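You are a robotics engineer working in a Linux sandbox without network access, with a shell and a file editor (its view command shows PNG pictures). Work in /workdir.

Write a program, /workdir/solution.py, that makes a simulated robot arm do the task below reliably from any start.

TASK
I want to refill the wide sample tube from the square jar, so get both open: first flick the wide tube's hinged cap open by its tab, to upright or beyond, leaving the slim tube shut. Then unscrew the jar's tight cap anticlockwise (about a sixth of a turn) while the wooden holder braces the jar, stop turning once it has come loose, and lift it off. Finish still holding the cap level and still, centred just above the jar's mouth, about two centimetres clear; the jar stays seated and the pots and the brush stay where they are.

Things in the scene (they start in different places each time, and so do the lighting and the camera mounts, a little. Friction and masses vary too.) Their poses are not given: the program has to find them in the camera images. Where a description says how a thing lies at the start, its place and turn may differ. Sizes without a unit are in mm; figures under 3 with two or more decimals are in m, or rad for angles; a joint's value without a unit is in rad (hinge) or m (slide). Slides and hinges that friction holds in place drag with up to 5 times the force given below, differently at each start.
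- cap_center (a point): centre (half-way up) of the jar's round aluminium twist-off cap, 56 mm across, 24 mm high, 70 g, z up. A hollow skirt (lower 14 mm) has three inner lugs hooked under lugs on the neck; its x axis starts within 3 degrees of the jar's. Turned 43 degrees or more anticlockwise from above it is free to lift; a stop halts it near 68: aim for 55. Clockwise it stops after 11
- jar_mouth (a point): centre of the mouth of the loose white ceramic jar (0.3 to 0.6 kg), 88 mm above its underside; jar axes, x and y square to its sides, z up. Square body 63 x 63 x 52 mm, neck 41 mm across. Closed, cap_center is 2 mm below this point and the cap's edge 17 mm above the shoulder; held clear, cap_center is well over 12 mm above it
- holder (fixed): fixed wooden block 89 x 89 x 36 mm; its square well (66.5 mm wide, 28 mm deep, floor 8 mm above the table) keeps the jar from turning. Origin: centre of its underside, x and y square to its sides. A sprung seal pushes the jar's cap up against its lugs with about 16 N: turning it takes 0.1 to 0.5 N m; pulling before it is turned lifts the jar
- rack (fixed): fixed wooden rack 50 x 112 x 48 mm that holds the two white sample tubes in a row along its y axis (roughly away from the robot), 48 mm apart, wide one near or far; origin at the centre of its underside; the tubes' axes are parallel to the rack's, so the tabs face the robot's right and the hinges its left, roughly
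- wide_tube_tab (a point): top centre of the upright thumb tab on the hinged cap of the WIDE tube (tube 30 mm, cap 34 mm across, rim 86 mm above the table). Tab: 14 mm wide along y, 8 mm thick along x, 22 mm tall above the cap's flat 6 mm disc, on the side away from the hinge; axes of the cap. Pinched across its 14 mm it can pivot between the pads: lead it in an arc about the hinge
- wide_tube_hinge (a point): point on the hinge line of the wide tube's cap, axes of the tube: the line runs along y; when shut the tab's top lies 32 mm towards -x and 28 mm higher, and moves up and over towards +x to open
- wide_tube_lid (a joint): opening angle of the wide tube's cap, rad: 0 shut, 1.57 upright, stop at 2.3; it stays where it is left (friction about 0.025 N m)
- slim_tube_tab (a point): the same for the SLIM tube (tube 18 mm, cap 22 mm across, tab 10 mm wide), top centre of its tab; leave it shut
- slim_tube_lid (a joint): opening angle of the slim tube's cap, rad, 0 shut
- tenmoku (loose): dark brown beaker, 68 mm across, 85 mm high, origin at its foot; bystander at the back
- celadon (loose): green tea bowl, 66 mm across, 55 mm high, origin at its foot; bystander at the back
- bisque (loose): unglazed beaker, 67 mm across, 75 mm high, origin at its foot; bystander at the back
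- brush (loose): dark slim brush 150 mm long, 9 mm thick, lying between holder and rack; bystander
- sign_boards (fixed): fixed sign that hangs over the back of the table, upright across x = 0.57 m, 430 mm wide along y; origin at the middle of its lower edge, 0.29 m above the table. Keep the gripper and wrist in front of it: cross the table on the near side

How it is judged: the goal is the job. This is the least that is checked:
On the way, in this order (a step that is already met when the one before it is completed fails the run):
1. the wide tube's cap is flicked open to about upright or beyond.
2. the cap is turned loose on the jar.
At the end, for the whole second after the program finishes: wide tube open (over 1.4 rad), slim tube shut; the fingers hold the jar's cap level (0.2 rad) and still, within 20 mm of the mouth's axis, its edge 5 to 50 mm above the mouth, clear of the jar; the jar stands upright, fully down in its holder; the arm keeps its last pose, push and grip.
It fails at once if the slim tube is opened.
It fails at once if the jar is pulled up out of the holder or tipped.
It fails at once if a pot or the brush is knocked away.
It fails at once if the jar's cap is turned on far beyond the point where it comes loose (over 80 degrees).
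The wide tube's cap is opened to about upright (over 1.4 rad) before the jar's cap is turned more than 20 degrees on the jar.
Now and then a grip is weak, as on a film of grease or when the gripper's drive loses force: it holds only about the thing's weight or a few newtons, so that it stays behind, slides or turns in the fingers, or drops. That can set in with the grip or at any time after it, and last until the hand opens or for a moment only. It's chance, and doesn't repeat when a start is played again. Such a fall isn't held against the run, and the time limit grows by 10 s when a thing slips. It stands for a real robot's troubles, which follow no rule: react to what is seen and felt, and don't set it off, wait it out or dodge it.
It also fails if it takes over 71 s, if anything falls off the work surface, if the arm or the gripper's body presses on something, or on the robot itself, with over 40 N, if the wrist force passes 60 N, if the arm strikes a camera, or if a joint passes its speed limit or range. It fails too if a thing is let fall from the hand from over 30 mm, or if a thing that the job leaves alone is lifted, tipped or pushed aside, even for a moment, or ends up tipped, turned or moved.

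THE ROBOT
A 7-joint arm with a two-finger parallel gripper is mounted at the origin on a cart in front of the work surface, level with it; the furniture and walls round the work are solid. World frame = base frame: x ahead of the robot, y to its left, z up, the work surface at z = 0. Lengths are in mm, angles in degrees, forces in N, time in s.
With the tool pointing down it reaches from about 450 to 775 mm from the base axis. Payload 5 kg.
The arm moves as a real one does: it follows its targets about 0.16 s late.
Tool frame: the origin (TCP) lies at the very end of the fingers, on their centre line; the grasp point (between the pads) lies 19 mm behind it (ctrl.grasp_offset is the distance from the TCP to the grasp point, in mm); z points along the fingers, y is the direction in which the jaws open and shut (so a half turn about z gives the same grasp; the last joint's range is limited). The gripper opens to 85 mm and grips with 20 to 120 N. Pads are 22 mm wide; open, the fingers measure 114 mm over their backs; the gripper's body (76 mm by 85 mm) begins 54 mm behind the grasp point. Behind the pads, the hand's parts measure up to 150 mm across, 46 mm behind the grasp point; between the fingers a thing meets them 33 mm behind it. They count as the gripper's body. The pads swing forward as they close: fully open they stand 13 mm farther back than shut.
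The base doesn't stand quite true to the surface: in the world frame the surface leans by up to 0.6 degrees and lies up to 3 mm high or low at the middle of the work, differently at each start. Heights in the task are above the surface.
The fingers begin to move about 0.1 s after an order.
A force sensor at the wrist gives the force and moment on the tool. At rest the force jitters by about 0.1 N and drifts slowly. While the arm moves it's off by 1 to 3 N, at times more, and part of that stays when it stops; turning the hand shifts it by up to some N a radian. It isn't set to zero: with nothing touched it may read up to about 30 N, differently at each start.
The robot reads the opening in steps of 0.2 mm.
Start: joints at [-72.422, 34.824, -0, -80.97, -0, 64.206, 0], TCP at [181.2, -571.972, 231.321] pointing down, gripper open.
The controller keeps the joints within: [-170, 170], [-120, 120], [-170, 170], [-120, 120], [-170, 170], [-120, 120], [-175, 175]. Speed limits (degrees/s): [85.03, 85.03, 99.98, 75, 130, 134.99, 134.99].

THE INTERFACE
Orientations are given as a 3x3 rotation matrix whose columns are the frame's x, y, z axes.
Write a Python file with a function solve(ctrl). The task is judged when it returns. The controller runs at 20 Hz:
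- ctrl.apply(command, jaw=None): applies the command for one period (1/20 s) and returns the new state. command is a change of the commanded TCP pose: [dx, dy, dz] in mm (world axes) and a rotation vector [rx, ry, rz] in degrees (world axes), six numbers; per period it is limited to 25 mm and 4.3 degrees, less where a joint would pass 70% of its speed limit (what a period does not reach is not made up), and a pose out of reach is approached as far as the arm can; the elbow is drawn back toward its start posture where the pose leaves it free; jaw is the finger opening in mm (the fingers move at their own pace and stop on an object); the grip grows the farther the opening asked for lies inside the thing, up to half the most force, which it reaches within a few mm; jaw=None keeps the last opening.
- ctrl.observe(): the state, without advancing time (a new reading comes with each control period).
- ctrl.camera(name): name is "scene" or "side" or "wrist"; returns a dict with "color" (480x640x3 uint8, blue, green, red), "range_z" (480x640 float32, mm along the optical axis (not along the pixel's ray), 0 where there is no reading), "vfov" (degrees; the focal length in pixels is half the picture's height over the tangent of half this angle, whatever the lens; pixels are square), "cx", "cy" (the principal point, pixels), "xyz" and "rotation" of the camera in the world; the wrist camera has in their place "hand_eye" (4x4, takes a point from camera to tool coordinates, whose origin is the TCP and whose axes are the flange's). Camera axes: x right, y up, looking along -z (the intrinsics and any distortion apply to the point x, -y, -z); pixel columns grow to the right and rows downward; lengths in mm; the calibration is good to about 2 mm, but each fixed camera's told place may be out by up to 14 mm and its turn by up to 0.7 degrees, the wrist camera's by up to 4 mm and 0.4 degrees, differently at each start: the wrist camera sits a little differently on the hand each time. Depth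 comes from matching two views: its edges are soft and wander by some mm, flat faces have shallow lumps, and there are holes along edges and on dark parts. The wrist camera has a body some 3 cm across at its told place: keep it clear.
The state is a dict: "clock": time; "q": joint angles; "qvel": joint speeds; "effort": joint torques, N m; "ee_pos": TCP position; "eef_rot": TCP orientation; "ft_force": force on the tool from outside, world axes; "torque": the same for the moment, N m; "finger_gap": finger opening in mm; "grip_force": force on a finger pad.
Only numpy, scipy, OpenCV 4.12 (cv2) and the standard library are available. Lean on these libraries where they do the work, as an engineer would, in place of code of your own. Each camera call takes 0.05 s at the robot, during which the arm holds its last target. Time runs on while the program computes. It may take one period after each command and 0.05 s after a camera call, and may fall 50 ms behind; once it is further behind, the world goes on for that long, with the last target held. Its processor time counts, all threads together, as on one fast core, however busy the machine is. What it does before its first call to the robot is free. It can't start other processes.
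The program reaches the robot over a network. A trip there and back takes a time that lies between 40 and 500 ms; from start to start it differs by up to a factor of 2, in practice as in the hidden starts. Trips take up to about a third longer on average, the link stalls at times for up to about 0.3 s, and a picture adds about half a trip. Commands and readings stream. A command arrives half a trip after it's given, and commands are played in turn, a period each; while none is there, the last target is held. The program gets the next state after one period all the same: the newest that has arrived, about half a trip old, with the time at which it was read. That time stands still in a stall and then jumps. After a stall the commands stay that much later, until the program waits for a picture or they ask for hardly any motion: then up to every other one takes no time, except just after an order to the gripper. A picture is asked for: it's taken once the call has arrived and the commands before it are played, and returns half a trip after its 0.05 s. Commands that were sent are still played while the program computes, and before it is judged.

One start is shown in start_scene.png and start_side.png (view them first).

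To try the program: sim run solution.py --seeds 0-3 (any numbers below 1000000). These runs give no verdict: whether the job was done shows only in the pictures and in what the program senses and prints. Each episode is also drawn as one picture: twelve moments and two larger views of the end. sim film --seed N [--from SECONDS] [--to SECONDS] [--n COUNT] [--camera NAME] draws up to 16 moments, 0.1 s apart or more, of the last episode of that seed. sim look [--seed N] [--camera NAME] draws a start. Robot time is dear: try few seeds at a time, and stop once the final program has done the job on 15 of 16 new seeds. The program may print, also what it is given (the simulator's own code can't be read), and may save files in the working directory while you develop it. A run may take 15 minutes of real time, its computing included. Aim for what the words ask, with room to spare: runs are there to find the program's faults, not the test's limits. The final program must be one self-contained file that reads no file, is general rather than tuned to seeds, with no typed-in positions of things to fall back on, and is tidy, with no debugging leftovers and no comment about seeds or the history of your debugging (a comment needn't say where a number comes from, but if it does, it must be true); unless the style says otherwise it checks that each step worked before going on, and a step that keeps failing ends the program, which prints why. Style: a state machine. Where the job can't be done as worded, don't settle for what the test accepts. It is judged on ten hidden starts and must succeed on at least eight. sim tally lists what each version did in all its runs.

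View /workdir/start_scene.png

View /workdir/start_side.png

```bash
cd /workdir; ls -la; sim --help; sim run --help; sim look --help; sim film --help; nproc; python3 -c "import matplotlib; print('mpl')"
```

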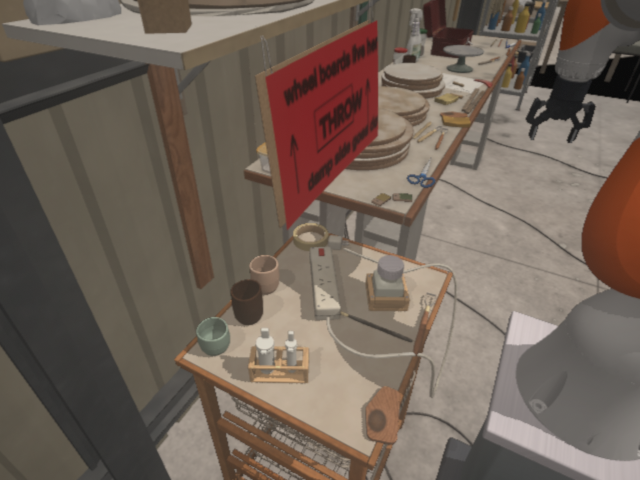

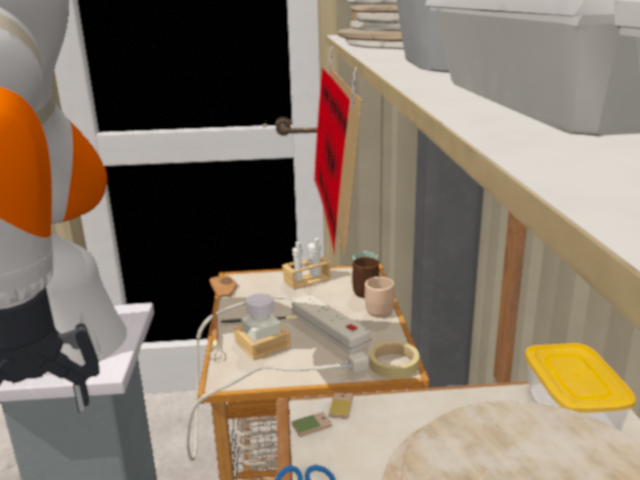

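```text
total 684
drwxr-xr-x  3 agent agent   4096 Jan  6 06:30 .
drwxr-xr-x 23 root  root    4096 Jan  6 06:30 ..
drwxr-xr-x  2 agent agent   4096 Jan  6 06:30 pics
-rw-r--r--  1 agent agent 342159 Jan  1  1970 start_scene.png
-rw-r--r--  1 agent agent 342274 Jan  1  1970 start_side.png
usage: sim [-h] {run,look,film,tally} ...

positional arguments:
  {run,look,film,tally}

options:
  -h, --help            show this help message and exit
usage: sim run [-h] [--seeds SEEDS] [--film] program

positional arguments:
  program

options:
  -h, --help     show this help message and exit
  --seeds SEEDS
  --film
usage: sim look [-h] [--seed SEED] [--camera CAMERA]

options:
  -h, --help       show this help message and exit
  --seed SEED
  --camera CAMERA
usage: sim film [-h] [--seed SEED] [--from START] [--to STOP] [--n N]
                [--camera CAMERA]

options:
  -h, --help       show this help message and exit
  --seed SEED
  --from START
  --to STOP
  --n N
  --camera CAMERA
4
Traceback (most recent call last):
  File "<string>", line 1, in <module>
    import matplotlib; print('mpl')
    ^^^^^^^^^^^^^^^^^
ModuleNotFoundError: No module named 'matplotlib'
```

```bash
cd /workdir; mkdir -p d; cat > grab.py <<'E'
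import pickle,time,numpy as np
def solve(ctrl):
    s=ctrl.observe(); print(s, ctrl.grasp_offset, [a for a in dir(ctrl) if a[0]!='_'])
    out={}
    for n in ("scene","side","wrist"):
        c=ctrl.camera(n); out[n]=c
        print(n,{k:v for k,v in c.items() if k not in("color","range_z")}, ctrl.observe()["clock"])
    out['s']=ctrl.observe()
    pickle.dump(out,open("d/g%d.pkl"%time.time_ns(),"wb"))
E
sim run grab.py --seeds 0-3; ls d pics; for s in 1 2 3; do sim look --seed $s; done
```

```text
seed 0: ran (1.82 s)
  peaks (forces smoothed over 0.04 s; joint_speed as a share of its limit): {'wrist_N': 0.03, 'joint_speed': 0.0}
  printed:
    {'clock': 0.0, 'q': array([-7.24224790e+01,  3.48240519e+01,  1.17464780e-03, -8.09701467e+01,
            1.05026671e-06,  6.42040845e+01,  1.13873293e-03]), 'qvel': array([-0.21567618, -0.10668073, -0.19351833, -0.00827989,  0.10928424,
            0.35475665,  0.03634265]), 'effort': array([-9.24471094e-02, -5.80249840e+01, -5.46706165e-01,  2.39741313e+01,
           -6.38985950e-01, -7.14415956e-03,  1.59472912e-02]), 'ee_pos': array([ 181.20817156, -571.98065533,  231.32604025]), 'eef_rot': array([[ 3.01992988e-01, -9.53310146e-01,  2.02263991e-05],
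           [-9.53310146e-01, -3.01992989e-01, -2.50250766e-05],
           [ 2.99648902e-05, -1.17246338e-05, -9.99999999e-01]]), 'ft_force': array([  3.30897401,   6.39978272, -10.72218317]), 'torque': array([ 0.21166166, -0.01013954,  0.05675906]), 'grip_force': 0.0, 'finger_gap': 85.488} 18.700000000000003 ['MotionError', 'apply', 'camera', 'grasp_offset', 'observe']
    scene {'vfov': 59.700063848064545, 'cx': 306.9232221163465, 'cy': 240.80453152445617, 'xyz': array([231.70778373, 624.83375639, 695.82644061]), 'rotation': array([[-0.90832518,  0.24261298, -0.34071149],
           [-0.41774826, -0.56668796,  0.71017684],
           [-0.02077898,  0.78740314,  0.61608809]])} 0.1333
    side {'vfov': 42.9643542840805, 'cx': 322.88280375427297, 'cy': 233.75135566080166, 'xyz': array([  452.57852315, -1169.01007276,   676.61009284]), 'rotation': array([[ 0.99663994,  0.05469597, -0.06096866],
           [-0.0770499 ,  0.37353718, -0.9244097 ],
           [-0.02778742,  0.92600126,  0.37649639]])} 0.3
    wrist {'vfov': 48.96742930800792, 'cx': 321.04580907644447, 'cy': 235.30862051725387, 'hand_eye': array([[ 4.25575614e-04,  9.63642381e-01,  2.67195023e-01,
             6.78774824e+01],
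           [ 9.99999541e-01, -1.80582533e-04, -9.41478751e-04,
            -3.48825101e+00],
           [-8.58998071e-04,  2.67195301e-01, -9.63642015e-01,
            -1.43400528e+02],
           [ 0.00000000e+00,  0.00000000e+00,  0.00000000e+00,
             1.00000000e+00]])} 0.475
seed 1: ran (1.8 s)
  peaks (forces smoothed over 0.04 s; joint_speed as a share of its limit): {'wrist_N': 0.05, 'joint_speed': 0.0}
  printed:
    {'clock': 0.0, 'q': array([-7.24217354e+01,  3.48247222e+01,  1.43326722e-04, -8.09708710e+01,
            2.00984874e-04,  6.42060367e+01, -3.02966216e-04]), 'qvel': array([-0.18034032, -0.01578234,  0.22335893,  0.14961582,  0.154734  ,
            0.15085076,  0.0907808 ]), 'effort': array([ 4.67310769e-01, -5.81237870e+01, -2.74719439e-01,  2.39455222e+01,
           -5.98630370e-01,  8.70477471e-03,  1.56511483e-02]), 'ee_pos': array([ 181.20143607, -571.96423078,  231.3144685 ]), 'eef_rot': array([[ 3.02013815e-01, -9.53303549e-01, -4.21873935e-06],
           [-9.53303548e-01, -3.02013815e-01,  2.85044169e-05],
           [-2.84474793e-05, -4.58698848e-06, -1.00000000e+00]]), 'ft_force': array([ 0.96406657, -6.07262675, -2.76409171]), 'torque': array([ 0.01924484, -0.01497803,  0.01799492]), 'grip_force': 0.0, 'finger_gap': 85.488} 18.700000000000003 ['MotionError', 'apply', 'camera', 'grasp_offset', 'observe']
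    scene {'vfov': 59.700063848064545, 'cx': 306.9232221163465, 'cy': 240.80453152445617, 'xyz': array([256.89710198, 649.79456939, 686.82007997]), 'rotation': array([[-0.88093953,  0.29298057, -0.37162876],
           [-0.47322785, -0.54377966,  0.69307942],
           [ 0.00097464,  0.78642613,  0.61768356]])} 0.125
    side {'vfov': 42.9643542840805, 'cx': 322.88280375427297, 'cy': 233.75135566080166, 'xyz': array([  476.11262527, -1160.6782166 ,   705.96128243]), 'rotation': array([[ 0.99774152,  0.04608632, -0.04886635],
           [-0.06362087,  0.41502284, -0.90758384],
           [-0.02154655,  0.908643  ,  0.41701757]])} 0.3
    wrist {'vfov': 48.96742930800792, 'cx': 321.04580907644447, 'cy': 235.30862051725387, 'hand_eye': array([[ 4.25575614e-04,  9.63642381e-01,  2.67195023e-01,
             6.78771350e+01],
           [ 9.99999541e-01, -1.80582533e-04, -9.41478751e-04,
            -3.48503613e+00],
           [-8.58998071e-04,  2.67195301e-01, -9.63642015e-01,
            -1.43399672e+02],
           [ 0.00000000e+00,  0.00000000e+00,  0.00000000e+00,
             1.00000000e+00]])} 0.4667
seed 2: ran (1.83 s)
  peaks (forces smoothed over 0.04 s; joint_speed as a share of its limit): {'wrist_N': 0.03, 'joint_speed': 0.0}
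  printed:
    {'clock': 0.0, 'q': array([-7.24207477e+01,  3.48247449e+01,  6.08624783e-04, -8.09702174e+01,
           -6.01619506e-04,  6.42066264e+01,  1.89604350e-04]), 'qvel': array([ 0.14166555,  0.07484049,  0.123845  , -0.17101869,  0.10916861,
            0.06562263,  0.02480468]), 'effort': array([-2.25500475e-01, -5.79947200e+01, -6.27029656e-01,  2.39866602e+01,
           -6.40020716e-01, -9.31008535e-03, -2.73833411e-03]), 'ee_pos': array([ 181.21276328, -571.96302208,  231.31833932]), 'eef_rot': array([[ 3.02034219e-01, -9.53297084e-01, -1.16041870e-05],
           [-9.53297084e-01, -3.02034219e-01,  2.54088922e-05],
           [-2.77270844e-05,  3.38788273e-06, -1.00000000e+00]]), 'ft_force': array([-0.2470464 , -2.33745852, -9.1939104 ]), 'torque': array([ 0.04840804, -0.13416855,  0.03108536]), 'grip_force': 0.0, 'finger_gap': 85.488} 18.700000000000003 ['MotionError', 'apply', 'camera', 'grasp_offset', 'observe']
    scene {'vfov': 59.700063848064545, 'cx': 306.9232221163465, 'cy': 240.80453152445617, 'xyz': array([223.13914704, 630.04299409, 693.43097648]), 'rotation': array([[-0.8887187 ,  0.28217402, -0.36132657],
           [-0.45842047, -0.55633635,  0.69306604],
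           [-0.00545387,  0.78158025,  0.62378086]])} 0.1333
    side {'vfov': 42.9643542840805, 'cx': 322.88280375427297, 'cy': 233.75135566080166, 'xyz': array([  476.33412174, -1166.02274877,   692.21800987]), 'rotation': array([[ 0.99756164,  0.03514152, -0.06029796],
           [-0.0690382 ,  0.37033186, -0.92633042],
           [-0.0102224 ,  0.92823455,  0.37185496]])} 0.3083
    wrist {'vfov': 48.96742930800792, 'cx': 321.04580907644447, 'cy': 235.30862051725387, 'hand_eye': array([[ 4.25575614e-04,  9.63642381e-01,  2.67195023e-01,
             6.78796875e+01],
           [ 9.99999541e-01, -1.80582533e-04, -9.41478751e-04,
            -3.48152063e+00],
           [-8.58998071e-04,  2.67195301e-01, -9.63642015e-01,
            -1.43398529e+02],
           [ 0.00000000e+00,  0.00000000e+00,  0.00000000e+00,
             1.00000000e+00]])} 0.4917
seed 3: ran (1.82 s)
  peaks (forces smoothed over 0.04 s; joint_speed as a share of its limit): {'wrist_N': 0.03, 'joint_speed': 0.0}
  printed:
    {'clock': 0.0, 'q': array([-7.24214552e+01,  3.48246164e+01, -1.16166478e-04, -8.09702934e+01,
            1.19615039e-03,  6.42056445e+01,  4.14190319e-04]), 'qvel': array([ 0.02262327,  0.11975619, -0.05188026, -0.12173103, -0.00251914,
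           -0.15113425,  0.00056089]), 'effort': array([-5.90679432e-01, -5.82106214e+01, -8.05923285e-01,  2.38759747e+01,
           -6.55355615e-01,  1.96132655e-02,  1.92685055e-02]), 'ee_pos': array([ 181.20838512, -571.96943518,  231.3192075 ]), 'eef_rot': array([[ 3.01995795e-01, -9.53309257e-01,  1.38935666e-05],
           [-9.53309257e-01, -3.01995795e-01,  1.45491530e-05],
           [-9.67404358e-06, -1.76386487e-05, -1.00000000e+00]]), 'ft_force': array([ 3.0120764 , -0.02495926,  0.25619488]), 'torque': array([-0.00547996, -0.04302842,  0.01812712]), 'grip_force': 0.0, 'finger_gap': 85.488} 18.700000000000003 ['MotionError', 'apply', 'camera', 'grasp_offset', 'observe']
    scene {'vfov': 59.700063848064545, 'cx': 306.9232221163465, 'cy': 240.80453152445617, 'xyz': array([229.63463859, 646.33106797, 691.67168075]), 'rotation': array([[-0.88088765,  0.29378334, -0.37111763],
           [-0.4732664 , -0.53430007,  0.70038728],
           [ 0.00747394,  0.79260001,  0.60969612]])} 0.1333
    side {'vfov': 42.9643542840805, 'cx': 322.88280375427297, 'cy': 233.75135566080166, 'xyz': array([  444.99406678, -1162.07617222,   692.6649396 ]), 'rotation': array([[ 0.99669854, -0.00626368, -0.08094928],
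           [-0.07156159,  0.40319909, -0.91230994],
           [ 0.03835309,  0.91509085,  0.4014197 ]])} 0.3083
    wrist {'vfov': 48.96742930800792, 'cx': 321.04580907644447, 'cy': 235.30862051725387, 'hand_eye': array([[ 4.25575614e-04,  9.63642381e-01,  2.67195023e-01,
             6.78773994e+01],
           [ 9.99999541e-01, -1.80582533e-04, -9.41478751e-04,
            -3.48633766e+00],
           [-8.58998071e-04,  2.67195301e-01, -9.63642015e-01,
            -1.43400012e+02],
           [ 0.00000000e+00,  0.00000000e+00,  0.00000000e+00,
             1.00000000e+00]])} 0.4833
4 run
d:
g1799217049794767171.pkl
g1799217049875506499.pkl
g1799217049921817912.pkl
g1799217049951324953.pkl

pics:
picture: /workdir/pics/look_1.png
picture: /workdir/pics/look_2.png
picture: /workdir/pics/look_3.png
```

```bash
cd /workdir; cat > lib.py <<'E'
import numpy as np,cv2,pickle,glob
def cloud(c,s=None):
    z=c['range_z'].astype(float); f=240/np.tan(np.radians(c['vfov'])/2)
    v,u=np.mgrid[:480,:640]
    P=np.stack([(u-c['cx'])/f*z,-(v-c['cy'])/f*z,-z],-1)
    if 'hand_eye' in c:
        H=c['hand_eye'];R=s['eef_rot']@H[:3,:3];t=s['eef_rot']@H[:3,3]+s['ee_pos']
    else: R,t=c['rotation'],c['xyz']
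    return P@R.T+t, z>0
def top(P,ok,col,x0=250,x1=800,y0=-350,y1=350,k=1.0):
    m=ok&(P[...,2]<150)&(P[...,2]>-30); p=P[m]; c=col[m]; o=np.argsort(p[:,2]);p=p[o];c=c[o]
    H,W=int((x1-x0)*k),int((y1-y0)*k)
    im=np.zeros((H,W,3),np.uint8);h=im.copy()
    hc=cv2.applyColorMap(np.clip((p[:,2]+10)*2,0,255).astype(np.uint8)[:,None],cv2.COLORMAP_TURBO)[:,0]
    for dr in(0,1):
      for dc in (0,1):
        r=((x1-p[:,0])*k).astype(int)+dr;cc=((y1-p[:,1])*k).astype(int)+dc;g=(r>=0)&(r<H)&(cc>=0)&(cc<W)
        im[r[g],cc[g]]=c[g];h[r[g],cc[g]]=hc[g]
    return np.hstack([im,h])
E
python3 -c "
from lib import *
rows=[];r2=[]
for f in sorted(glob.glob('d/g*')):
    d=pickle.load(open(f,'rb'))
    P,ok=cloud(d['scene']);Q,ok2=cloud(d['side'])
    rows.append(np.hstack([top(P,ok,d['scene']['color'],k=.7),top(Q,ok2,d['side']['color'],k=.7)]))
    r2.append(np.hstack([d[n]['color'] for n in ('scene','side','wrist')]))
cv2.imwrite('t.png',np.vstack(rows));cv2.imwrite('t2.png',np.vstack(r2))
"
```

View /workdir/t.png

View /workdir/t2.png

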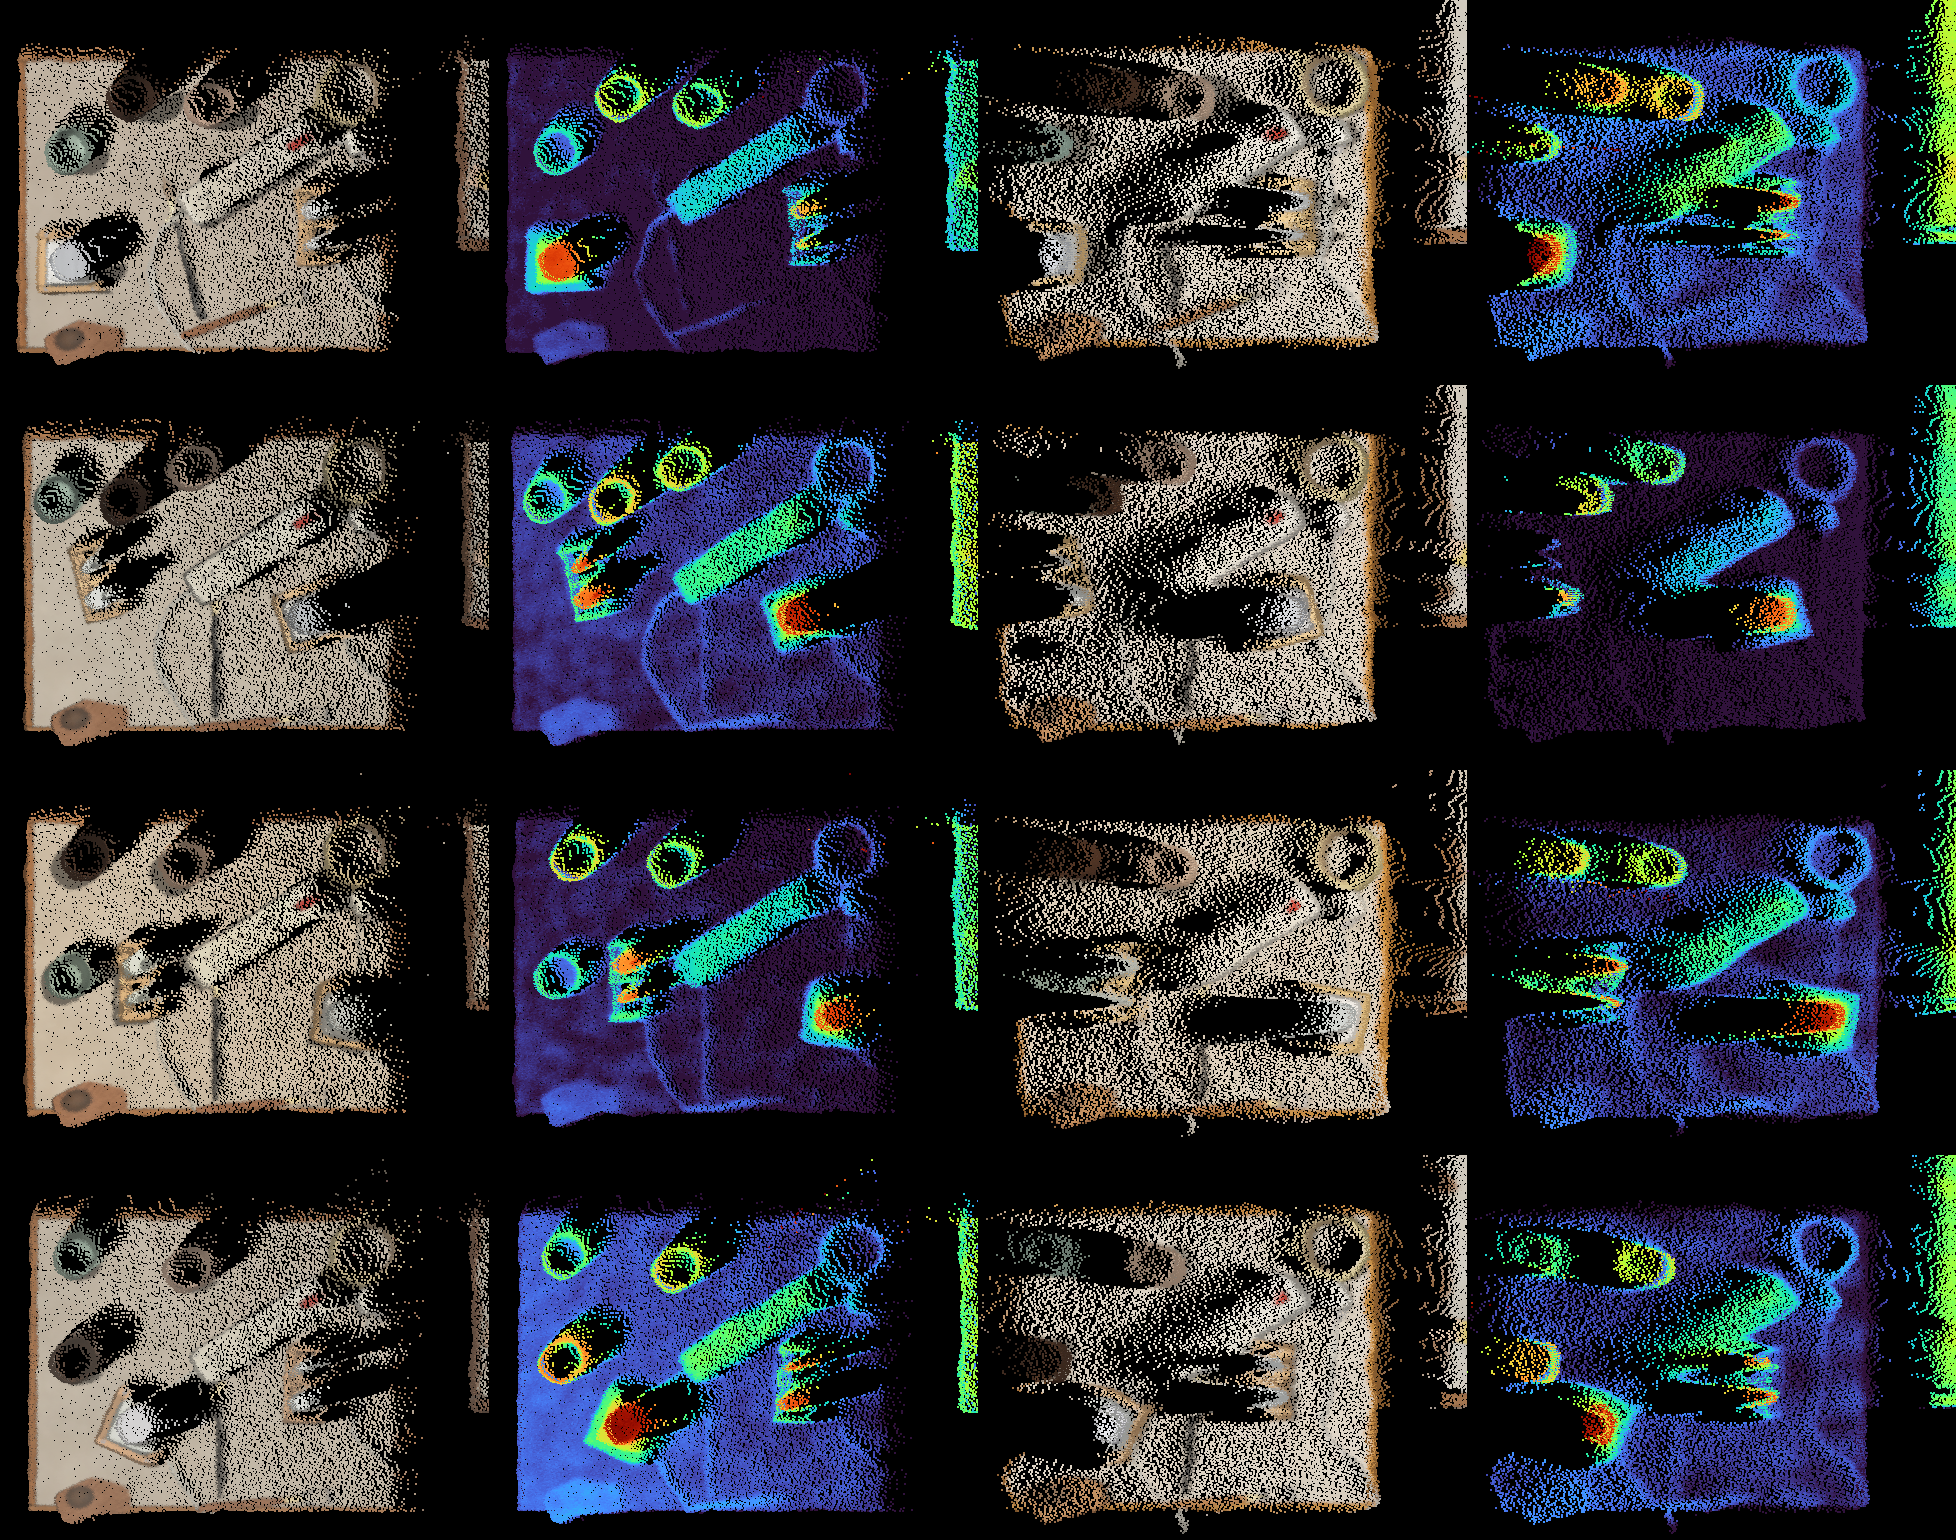

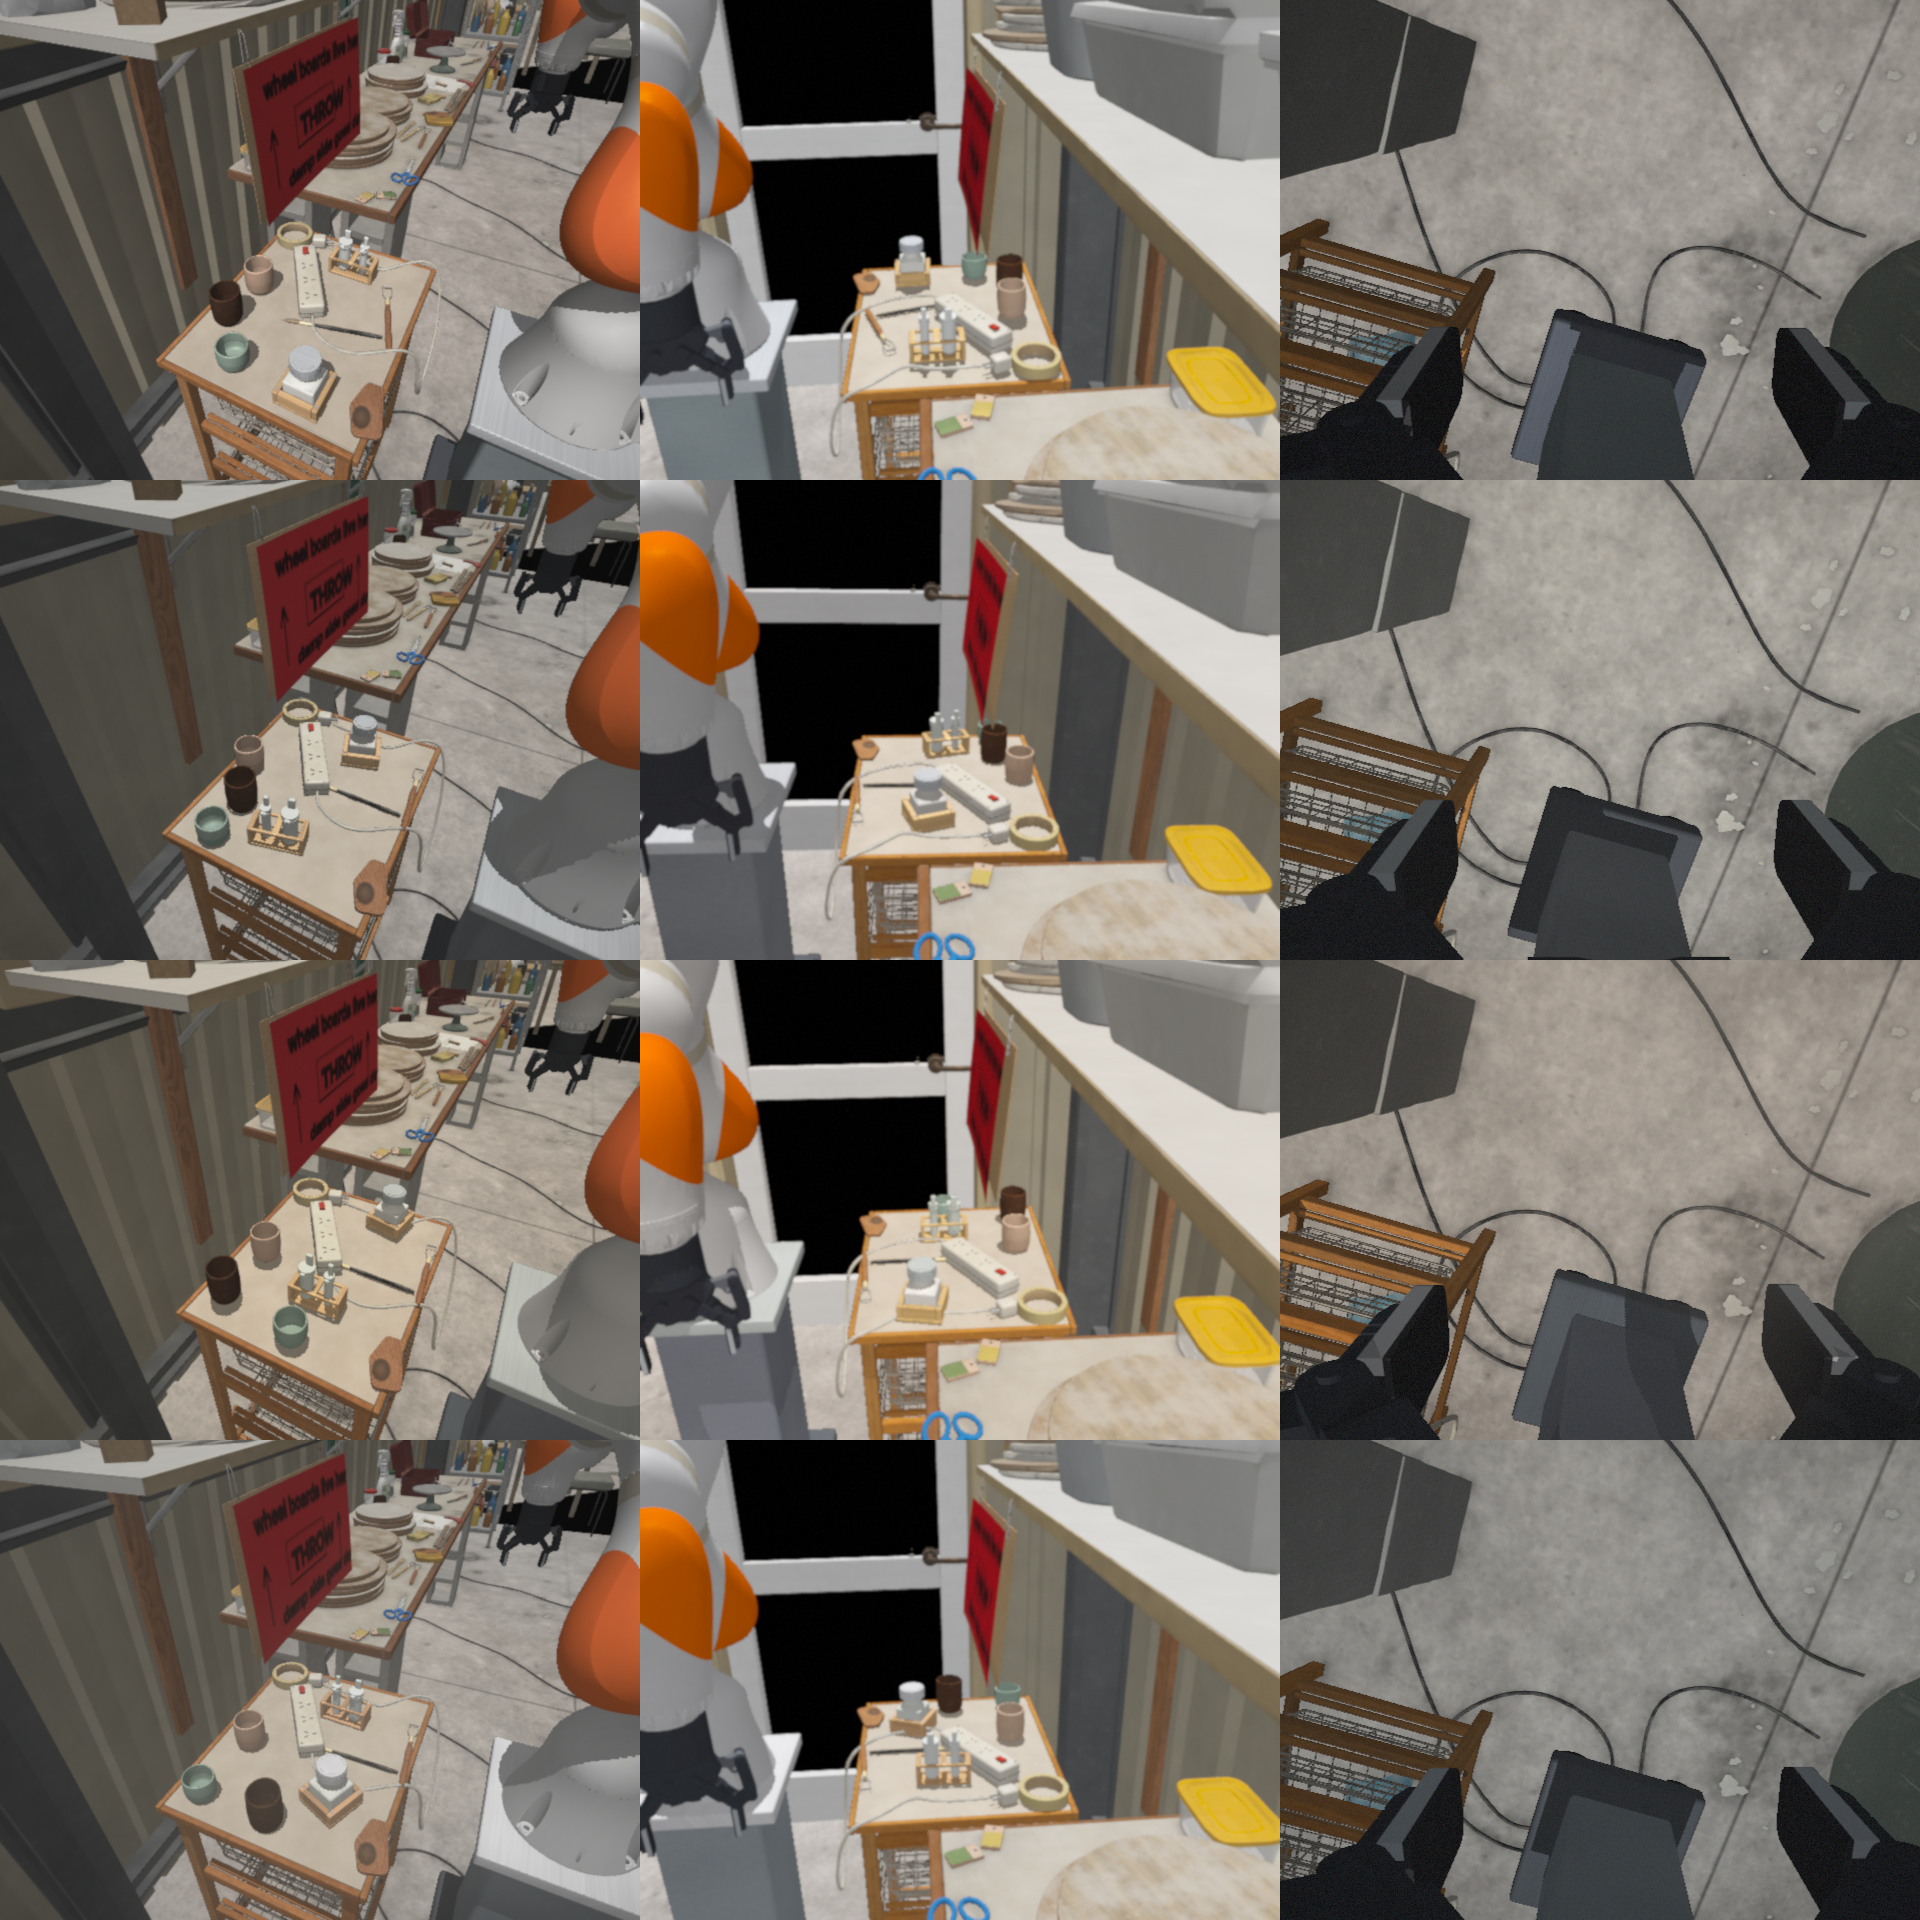

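```bash
cd /workdir; python3 -c "
from lib import *
np.set_printoptions(precision=1,suppress=True)
ims=[]
for f in sorted(glob.glob('d/g*')):
    d=pickle.load(open(f,'rb'))
    for n in ('scene','side'):
        P,ok=cloud(d[n]);c=d[n]['color'].astype(int)
        m=ok&(c[...,2]>2.5*c[...,1])&(c[...,2]>60)&(P[...,0]>480)&(P[...,0]<700)&(P[...,2]>250)&(abs(P[...,1])<400)
        print(n,m.sum(),np.percentile(P[m],[1,50,99],axis=0).T.tolist().__repr__()[:0],np.percentile(P[m],[1,50,99],axis=0).T.ravel())
    P,ok=cloud(d['scene'])
    t=d['s']['ee_pos']
    m=ok&(np.hypot(P[...,0]-t[0],P[...,1]-t[1])<130)
    for z in range(240,640,30):
        k=m&(abs(P[...,2]-z)<8)
        if k.sum()>5 and len(ims)==0: print(z,np.percentile(P[k][:,0]-t[0],[0,100]))
    ims.append(1)
cv2.imwrite('t.png',np.hstack([cv2.resize(d['scene']['color'][:200,440:],None,fx=4,fy=4),cv2.resize(d['side']['color'][50:450,:200],None,fx=2,fy=2)]))
"
```

View /workdir/t.png

```text
scene 11510  [ 543.6  559.1  573.6 -254.    19.1  151.6  277.2  418.9  518.5]
side 3008  [ 557.4  568.5  582.7 -232.9  -88.8  172.7  296.7  434.9  529.5]
240 [-53.7  68.8]
270 [-58.9  65.5]
300 [-73.6  67.6]
330 [-71.4  64.9]
360 [-39.9  33.4]
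390 [-40.3  35.1]
420 [-56.2  47.2]
450 [-91.2  49.6]
480 [-97.8  56.3]
510 [-100.1   60.9]
540 [-4.4 54.3]
scene 11161  [ 551.   563.   577.8 -254.2   18.   152.   289.9  432.7  530.3]
side 3403  [ 555.9  568.5  583.1 -228.9  -95.   148.5  284.   415.7  512.4]
scene 10876  [ 559.5  575.1  590.6 -262.    10.   145.8  281.3  423.1  522.3]
side 3251  [ 560.8  574.4  590.7 -246.8 -109.5  136.3  296.5  430.5  523.7]
scene 9350  [ 546.1  559.1  574.  -269.6    6.8  135.3  338.8  450.   534.3]
side 3580  [ 551.   564.4  580.9 -239.6 -105.   161.6  290.2  429.9  526.5]
```

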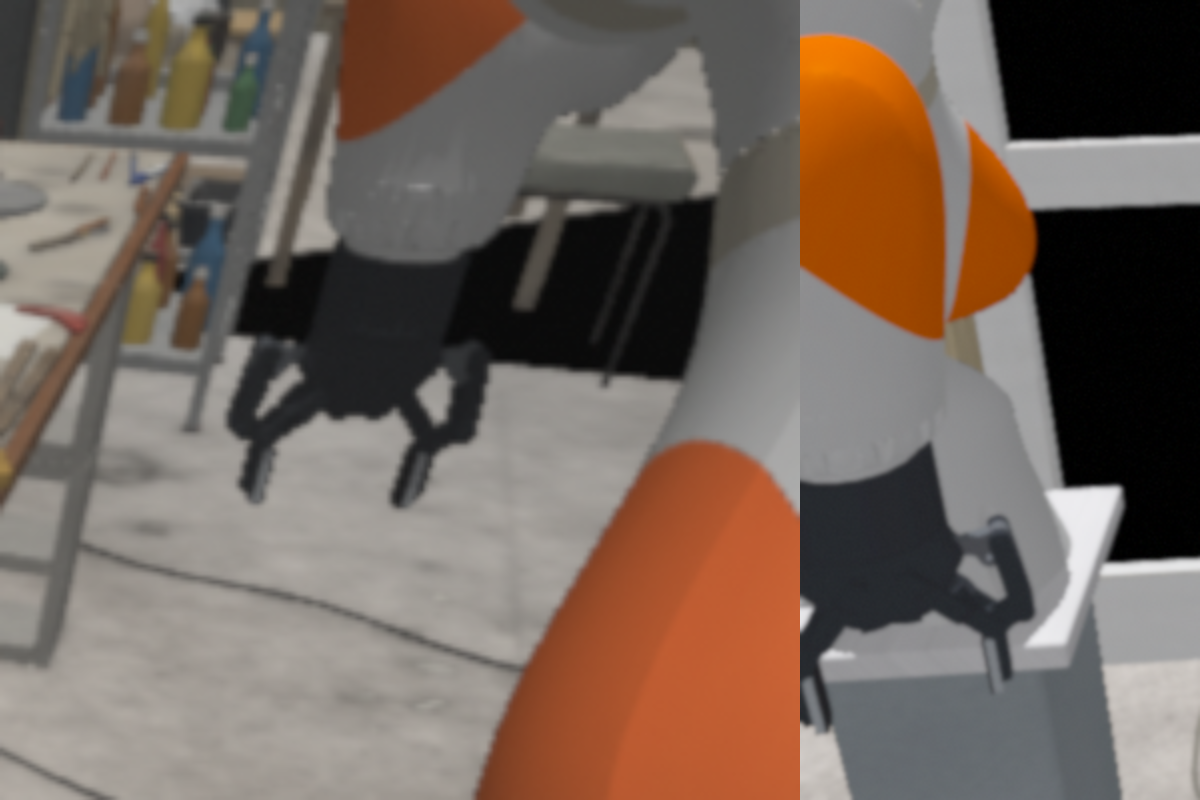

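```bash
cd /workdir; cat > rough.py <<'E'
from lib import *
from scipy import ndimage
np.set_printoptions(precision=1,suppress=True)
rows=[]
for f in sorted(glob.glob('d/g*')):
    d=pickle.load(open(f,'rb'))
    c=d['scene'];P,ok=cloud(c)
    m=ok&(P[...,0]>320)&(P[...,0]<700)&(abs(P[...,1])<300)&(abs(P[...,2])<30)
    p=P[m];A=np.c_[p[:,:2],np.ones(len(p))];k=np.abs(p[:,2]-np.median(p[:,2]))<6
    for i in range(4):
        w=np.linalg.lstsq(A[k],p[k,2],rcond=None)[0];k=abs(A@w-p[:,2])<3
    h=P[...,2]-P[...,:2]@w[:2]-w[2]
    col=c['color'].astype(float); tc=np.median(col[m][k],0); print('table',w,tc)
    m=ok&(P[...,0]>300)&(P[...,0]<720)&(abs(P[...,1])<350)&(h>65)&(h<135)
    g=np.zeros((200,200),bool);ij=((P[m][:,:2]-[200,-400])/4).astype(int);g[ij[:,0],ij[:,1]]=1
    L,n=ndimage.label(g,np.ones((3,3)));l=L[ij[:,0],ij[:,1]]
    for i in range(1,n+1):
        k=l==i
        if k.sum()>8:
            cc=np.median(col[m][k],0);print(k.sum(),np.median(P[m][k],0)[:2],P[m][k].std(0)[:2],np.percentile(h[m][k],[50,90,100]),cc, round(cc[0]/cc[2]/(tc[0]/tc[2]),2))
    hc=cv2.applyColorMap(np.clip((h+10)*2,0,255).astype(np.uint8),cv2.COLORMAP_TURBO);hc[~ok]=0
    rows.append(cv2.resize(np.hstack([c['color'][200:440,160:460],hc[200:440,160:460]]),None,fx=1.6,fy=1.6))
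    z=d['wrist']['range_z'];print('wrist',z[z>0].min(),z[340:400,130:180].max())
cv2.imwrite('t.png',np.vstack([np.hstack(rows[:2]),np.hstack(rows[2:])]))
E
python3 rough.py
```

View /workdir/t.png

```text
table [  0.    0.  -15.9] [159. 176. 189.]
1012 [421.5 262.4] [14.2 14.3] [104.5 108.3 111.2] [192. 190. 188.] 1.21
19 [446.  209.5] [8.1 6.7] [77.5 84.8 85.8] [193. 190. 189.] 1.21
70 [451.5 -95.7] [4.6 8.3] [79.7 89.8 93. ] [179.5 184.  185.5] 1.15
153 [499.3 -90.8] [ 7.3 11.3] [85.6 92.3 98.8] [178. 183. 184.] 1.15
58 [ 548.3 -334.3] [9.3 8.4] [67.8 70.3 71.3] [132. 162. 187.] 0.84
74 [630.6  66.3] [10.9 13.6] [66.9 70.3 71.2] [122.5 142.  169. ] 0.86
350 [657.5 169.2] [19.3 23.3] [70.7 75.1 79.4] [34. 43. 59.] 0.69
14 [659.6  21.9] [5.8 3.3] [65.7 66.9 68.5] [120.  138.  162.5] 0.88
wrist 74.03114 245.51654
table [  0.   -0.  -11.3] [164. 182. 193.]
520 [465.7 -74.6] [14.3 13. ] [100.  109.5 112.8] [106.  106.5 107. ] 1.17
349 [494.3 215. ] [ 8.3 11.5] [ 90.6  97.2 110.8] [172. 182. 188.] 1.08
177 [541.1 222.4] [6.7 7.5] [ 90.2  97.6 104.9] [154. 163. 163.] 1.11
49 [ 556.4 -339.6] [8.4 7. ] [67.3 69.7 71.1] [129. 159. 183.] 0.83
417 [635.5 177.3] [21.  22.8] [72.4 77.4 80.2] [28. 33. 43.] 0.77
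83 [664.2  95.8] [10.1 10.6] [67.2 69.9 72. ] [ 87. 100. 115.] 0.89
wrist 69.39694 614.1107
table [-0.   0.  -7.1] [163. 187. 204.]
411 [ 446.5 -128.6] [12.1 14. ] [ 97.2 107.7 109.7] [123. 131. 135.] 1.14
147 [475.1 157. ] [5.7 8.2] [ 87.5  94.7 101.9] [136. 152. 155.] 1.1
329 [522.9 157.1] [ 8.3 13.6] [ 88.9  94.9 108.5] [151. 169. 175.] 1.08
66 [647. 110.] [13.6 11.4] [66.5 68.2 70.8] [ 89.  105.  125.5] 0.89
422 [667.5 230. ] [20.9 23.1] [72.3 78.  80.8] [29. 36. 48.] 0.76
10 [678.4  58.6] [6.4 1.6] [66.2 67.2 67.4] [ 92.  109.5 131.5] 0.88
wrist 71.68342 1204.7367
table [-0.   0.   3.6] [163. 179. 191.]
922 [411.  169.8] [14.6 16. ] [103.7 110.6 114.6] [197.  199.  200.5] 1.15
166 [446.2 -73. ] [ 6.7 11.8] [ 86.2  93.4 101.4] [152.  156.5 156. ] 1.14
579 [505.6 248.5] [20.4 23.4] [73.6 80.2 84.2] [56. 63. 72.] 0.91
77 [497.4 -82.2] [ 3.6 12.5] [82.8 90.9 93.7] [149. 154. 154.] 1.13
80 [628.4 106.9] [13.6  8. ] [66.6 69.5 71.3] [106.  120.5 138.5] 0.9
22 [654.6  53.8] [5.3 3.3] [66.3 67.6 67.8] [ 99.  113.  130.5] 0.89
wrist 72.54729 1044.2882
```

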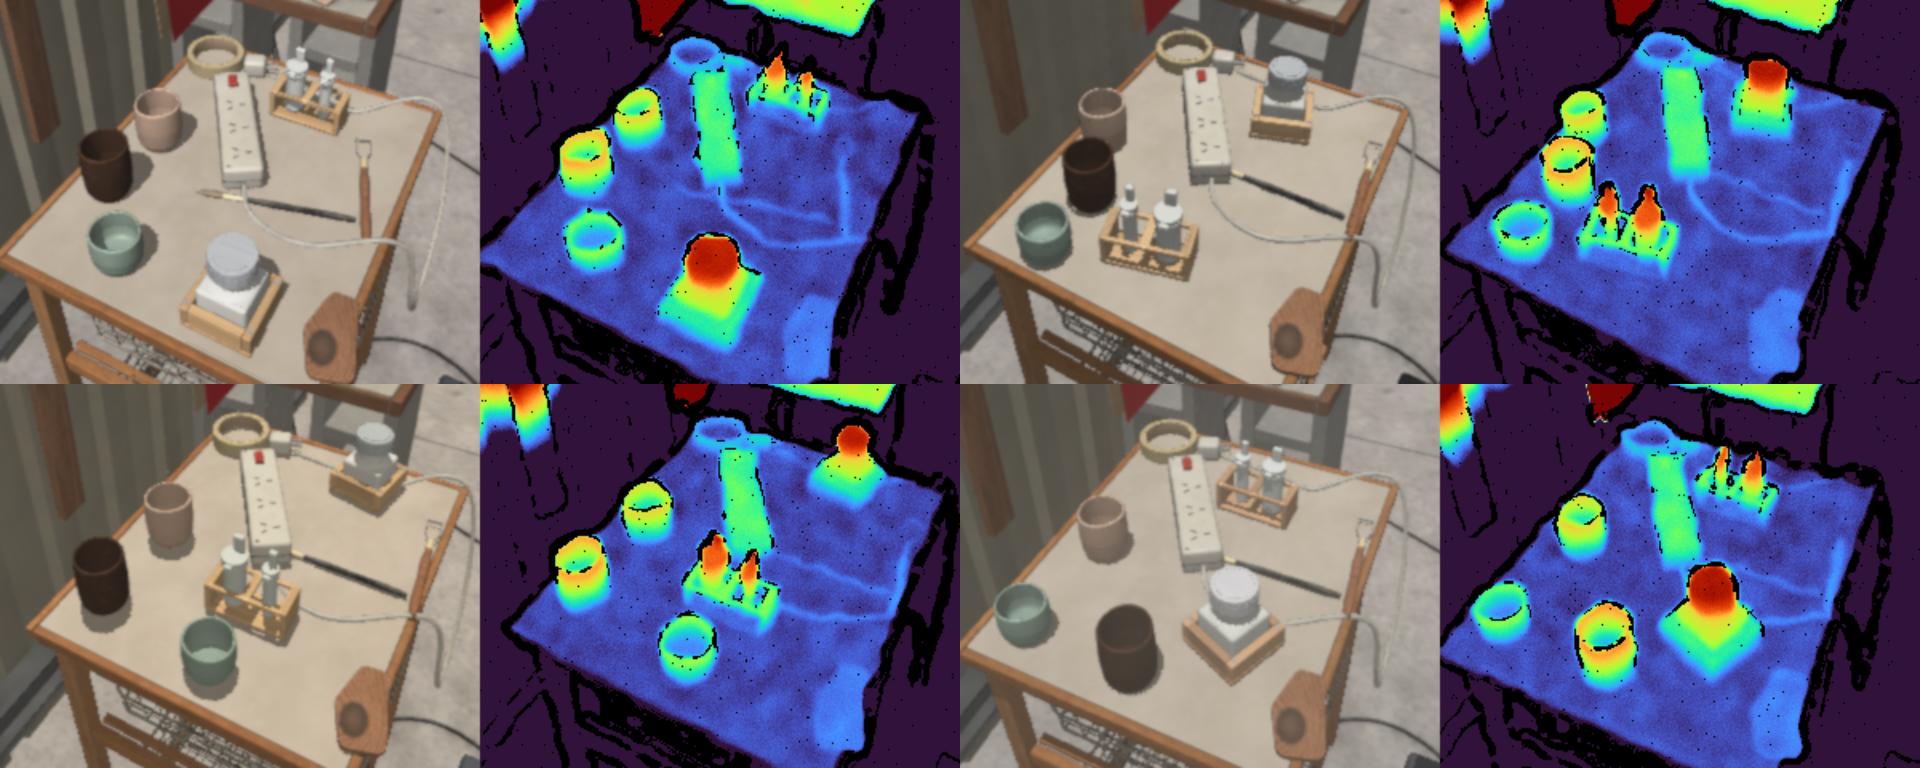

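```bash
cd /workdir; cat > base.py <<'E'
import pickle,time
import numpy as np, cv2
from scipy import ndimage
from scipy.spatial.transform import Rotation as Rot
np.set_printoptions(precision=1,suppress=True,linewidth=160)
DT=.05
def cloud(c,s=None):
    z=c['range_z'].astype(float); f=240/np.tan(np.radians(c['vfov'])/2)
    v,u=np.mgrid[:480,:640]
    P=np.stack([(u-c['cx'])/f*z,-(v-c['cy'])/f*z,-z],-1)
    if 'hand_eye' in c:
        H=c['hand_eye'];R=s['eef_rot']@H[:3,:3];t=s['eef_rot']@H[:3,3]+s['ee_pos']
    else: R,t=c['rotation'],c['xyz']
    return P@R.T+t, z>0
def rough(c):
    P,ok=cloud(c)
    m=ok&(P[...,0]>320)&(P[...,0]<700)&(abs(P[...,1])<300)&(abs(P[...,2])<30)
    p=P[m];A=np.c_[p[:,:2],np.ones(len(p))];k=np.abs(p[:,2]-np.median(p[:,2]))<6
    for i in range(4):
        w=np.linalg.lstsq(A[k],p[k,2],rcond=None)[0];k=abs(A@w-p[:,2])<3
    h=P[...,2]-P[...,:2]@w[:2]-w[2]
    col=c['color'].astype(float); tc=np.median(col[m][k],0)
    m=ok&(P[...,0]>300)&(P[...,0]<720)&(abs(P[...,1])<350)&(h>75)&(h<135)&(col[...,0]*tc[2]>col[...,2]*tc[0])&(col[...,0]>.4*tc[0])
    g=np.zeros((200,200),bool);ij=((P[m][:,:2]-[200,-400])/4).astype(int);g[ij[:,0],ij[:,1]]=1
    L,n=ndimage.label(g,np.ones((3,3)));l=L[ij[:,0],ij[:,1]]
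    B=[(np.sum(h[m][l==i]>98),np.sum(l==i),np.median(P[m][l==i],0)[:2]) for i in range(1,n+1)]
    jar=max(B,key=lambda b:b[0])[2]
    B=sorted([b for b in B if np.linalg.norm(b[2]-jar)>80],key=lambda b:-b[1])
    return jar,B[0][2],B[1][2]
def down(yaw):
    a=np.radians(yaw);return np.array([[np.cos(a),np.sin(a),0],[np.sin(a),-np.cos(a),0],[0,0,-1]])
def lean(p,yaw,xmax=475):
    a=np.arcsin(max(0,p[0]-xmax)/299.)
    return Rot.from_rotvec([0,-a,0]).as_matrix()@down(yaw)
class Arm:
    def __init__(s,ctrl):
        s.c=ctrl;s.s=ctrl.observe();s.p=s.s['ee_pos'].copy();s.R=s.s['eef_rot'].copy();s.log=[]
    def step(s,p,R,jaw=None):
        s.s=s.c.apply(np.r_[p-s.p,Rot.from_matrix(R@s.R.T).as_rotvec(degrees=True)],jaw);s.p=np.array(p,float);s.R=R
        s.log.append((s.p,s.s))
    def hold(s,n,jaw=None):
        for i in range(n):s.step(s.p,s.R,jaw)
    def move(s,p,R,v=200,w=50,jaw=None):
        p0,R0=s.p,s.R;rv=Rot.from_matrix(R@R0.T).as_rotvec()
        n=int(np.ceil(max(np.linalg.norm(p-p0)/v,np.degrees(np.linalg.norm(rv))/w,.2)/DT*1.3))
        for i in range(1,n+1):
            u=(1-np.cos(np.pi*i/n))/2
            s.step(p0+u*(p-p0),Rot.from_rotvec(u*rv).as_matrix()@R0,jaw)
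    def snap(s):
        s.hold(10);c=s.c.camera('wrist');s.s=s.c.observe()
        print('snap',s.s['clock'],s.s['ee_pos'],s.s['ee_pos']-s.p,Rot.from_matrix(s.s['eef_rot']@s.R.T).as_rotvec(degrees=True),s.s['q'],s.s['ft_force'])
        return c,s.s
E
cat base.py > g2.py; cat >> g2.py <<'E'
def solve(ctrl):
    a=Arm(ctrl);w0=ctrl.camera('wrist');s0=ctrl.observe();sc=ctrl.camera('scene');jar,wide,slim=rough(sc);print(jar,wide,slim)
    out=[(w0,s0)]
    a.move(np.array([440,-200,220.]),down(-90),v=300)
    mid=(wide+slim)/2
    for xy,z,yaw in((mid,200,-90),(wide,150,-90),(wide,150,0),(wide,150,90),(jar,170,0),(jar,170,-90)):
        p=np.r_[xy,z];a.move(p,lean(p,yaw));out.append(a.snap())
    pickle.dump(out,open("d/w%d_%d.pkl"%tuple(jar),"wb"))
E
sim run g2.py --seeds 0-2
```

```text
seed 0: ran (18.42 s)
  peaks (forces smoothed over 0.04 s; joint_speed as a share of its limit): {'wrist_N': 1.93, 'joint_speed': 0.55}
  printed:
    [410.3 166.9] [448.  -76.2] [500.  -81.6]
    snap 3.8333 [474.  -78.9 200. ] [-0.  0. -0.] [0. 0. 0.] [ -13.6   23.3    5.2 -104.8   -2.6   52.    82.7] [  3.3   6.2 -10.8]
    snap 4.9083 [448.  -76.2 150. ] [-0.  0.  0.] [0. 0. 0.] [ -12.7   25.3    3.7 -111.3   -2.3   43.5   82.3] [  3.8   6.3 -10.9]
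    snap 7.9417 [448.  -76.2 150. ] [-0.  0. -0.] [ 0.  0. -0.] [ -23.8   26.2   17.4 -111.3  -10.9   44.1   -0.2] [  2.4   6.1 -10.7]
    snap 11.0 [448.  -76.2 150. ] [-0.  0. -0.] [-0.  0.  0.] [ -28.1   26.9   22.6 -111.3  -14.4   44.5  -87.3] [  2.8   4.6 -10.9]
    snap 14.0333 [410.3 166.9 170. ] [-0.  0. -0.] [-0.  0.  0.] [  20.7   22.     1.7 -112.4   -0.9   45.6   22.9] [  2.2   5.9 -10.7]
    snap 17.075 [410.3 166.9 170. ] [-0. -0. -0.] [ 0.  0. -0.] [  34.1   22.6  -14.4 -112.4    7.7   45.9  105.4] [  3.5   6.6 -10.9]
seed 1: stopped at 5.75 s: the arm or the gripper's body pressed on something with over 40 N (gripper body on sign_boards_c0) (5.75 s)
  peaks (forces smoothed over 0.04 s; joint_speed as a share of its limit): {'wrist_N': 43.75, 'joint_speed': 0.42}
  printed:
    [ 446.5 -130.1] [521.9 158.7] [476.7 156.1]
    snap 5.375 [498.3 157.1 199.5] [-1.  -0.3 -0.5] [-0.   0.2 -0. ] [  13.7   25.6    6.  -101.5   -5.4   48.8  112.4] [-11.5  -8.4  -6.5]
seed 2: ran (18.48 s)
  peaks (forces smoothed over 0.04 s; joint_speed as a share of its limit): {'wrist_N': 1.72, 'joint_speed': 0.6}
  printed:
    [422.3 259.8] [498.9 -93.9] [451.  -94.3]
    snap 3.7417 [474.9 -94.1 200. ] [-0. -0.  0.] [-0.  0. -0.] [ -15.1   23.7    4.9 -104.2   -2.5   52.2   80.9] [-0.1 -2.7 -9.2]
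    snap 4.8333 [498.8 -94.  150. ] [-0. -0.  0.] [-0.  0. -0.] [ -14.3   28.4    4.  -106.3   -1.6   40.9   80.2] [-0.1 -2.4 -8.9]
    snap 7.875 [498.8 -93.9 150. ] [-0.  0. -0.] [ 0.  0. -0.] [ -24.    29.3   16.2 -106.3  -10.7   41.4   -2.3] [-0.5 -2.2 -9.2]
    snap 10.9 [498.8 -93.9 150. ] [-0.  0. -0.] [ 0.  0. -0.] [ -28.2   30.    21.6 -106.3  -14.8   41.9  -88.9] [-0.6 -2.1 -9.1]
    snap 13.9917 [422.3 259.8 170. ] [-0. -0.  0.] [-0. -0. -0.] [  31.6   27.6    0.1 -103.5   -0.    48.9   31.6] [-0.1 -2.  -9.2]
    snap 17.1417 [422.3 259.8 170. ] [-0. -0.  0.] [-0. -0. -0.] [  41.1   28.   -12.2 -103.5    7.5   49.2  115.4] [-0.1 -2.5 -9.3]
seed 0 drawn, picture: /workdir/pics/film_7_0.png
seed 1 drawn, picture: /workdir/pics/film_7_1.png
seed 2 drawn, picture: /workdir/pics/film_7_2.png
3 run
```

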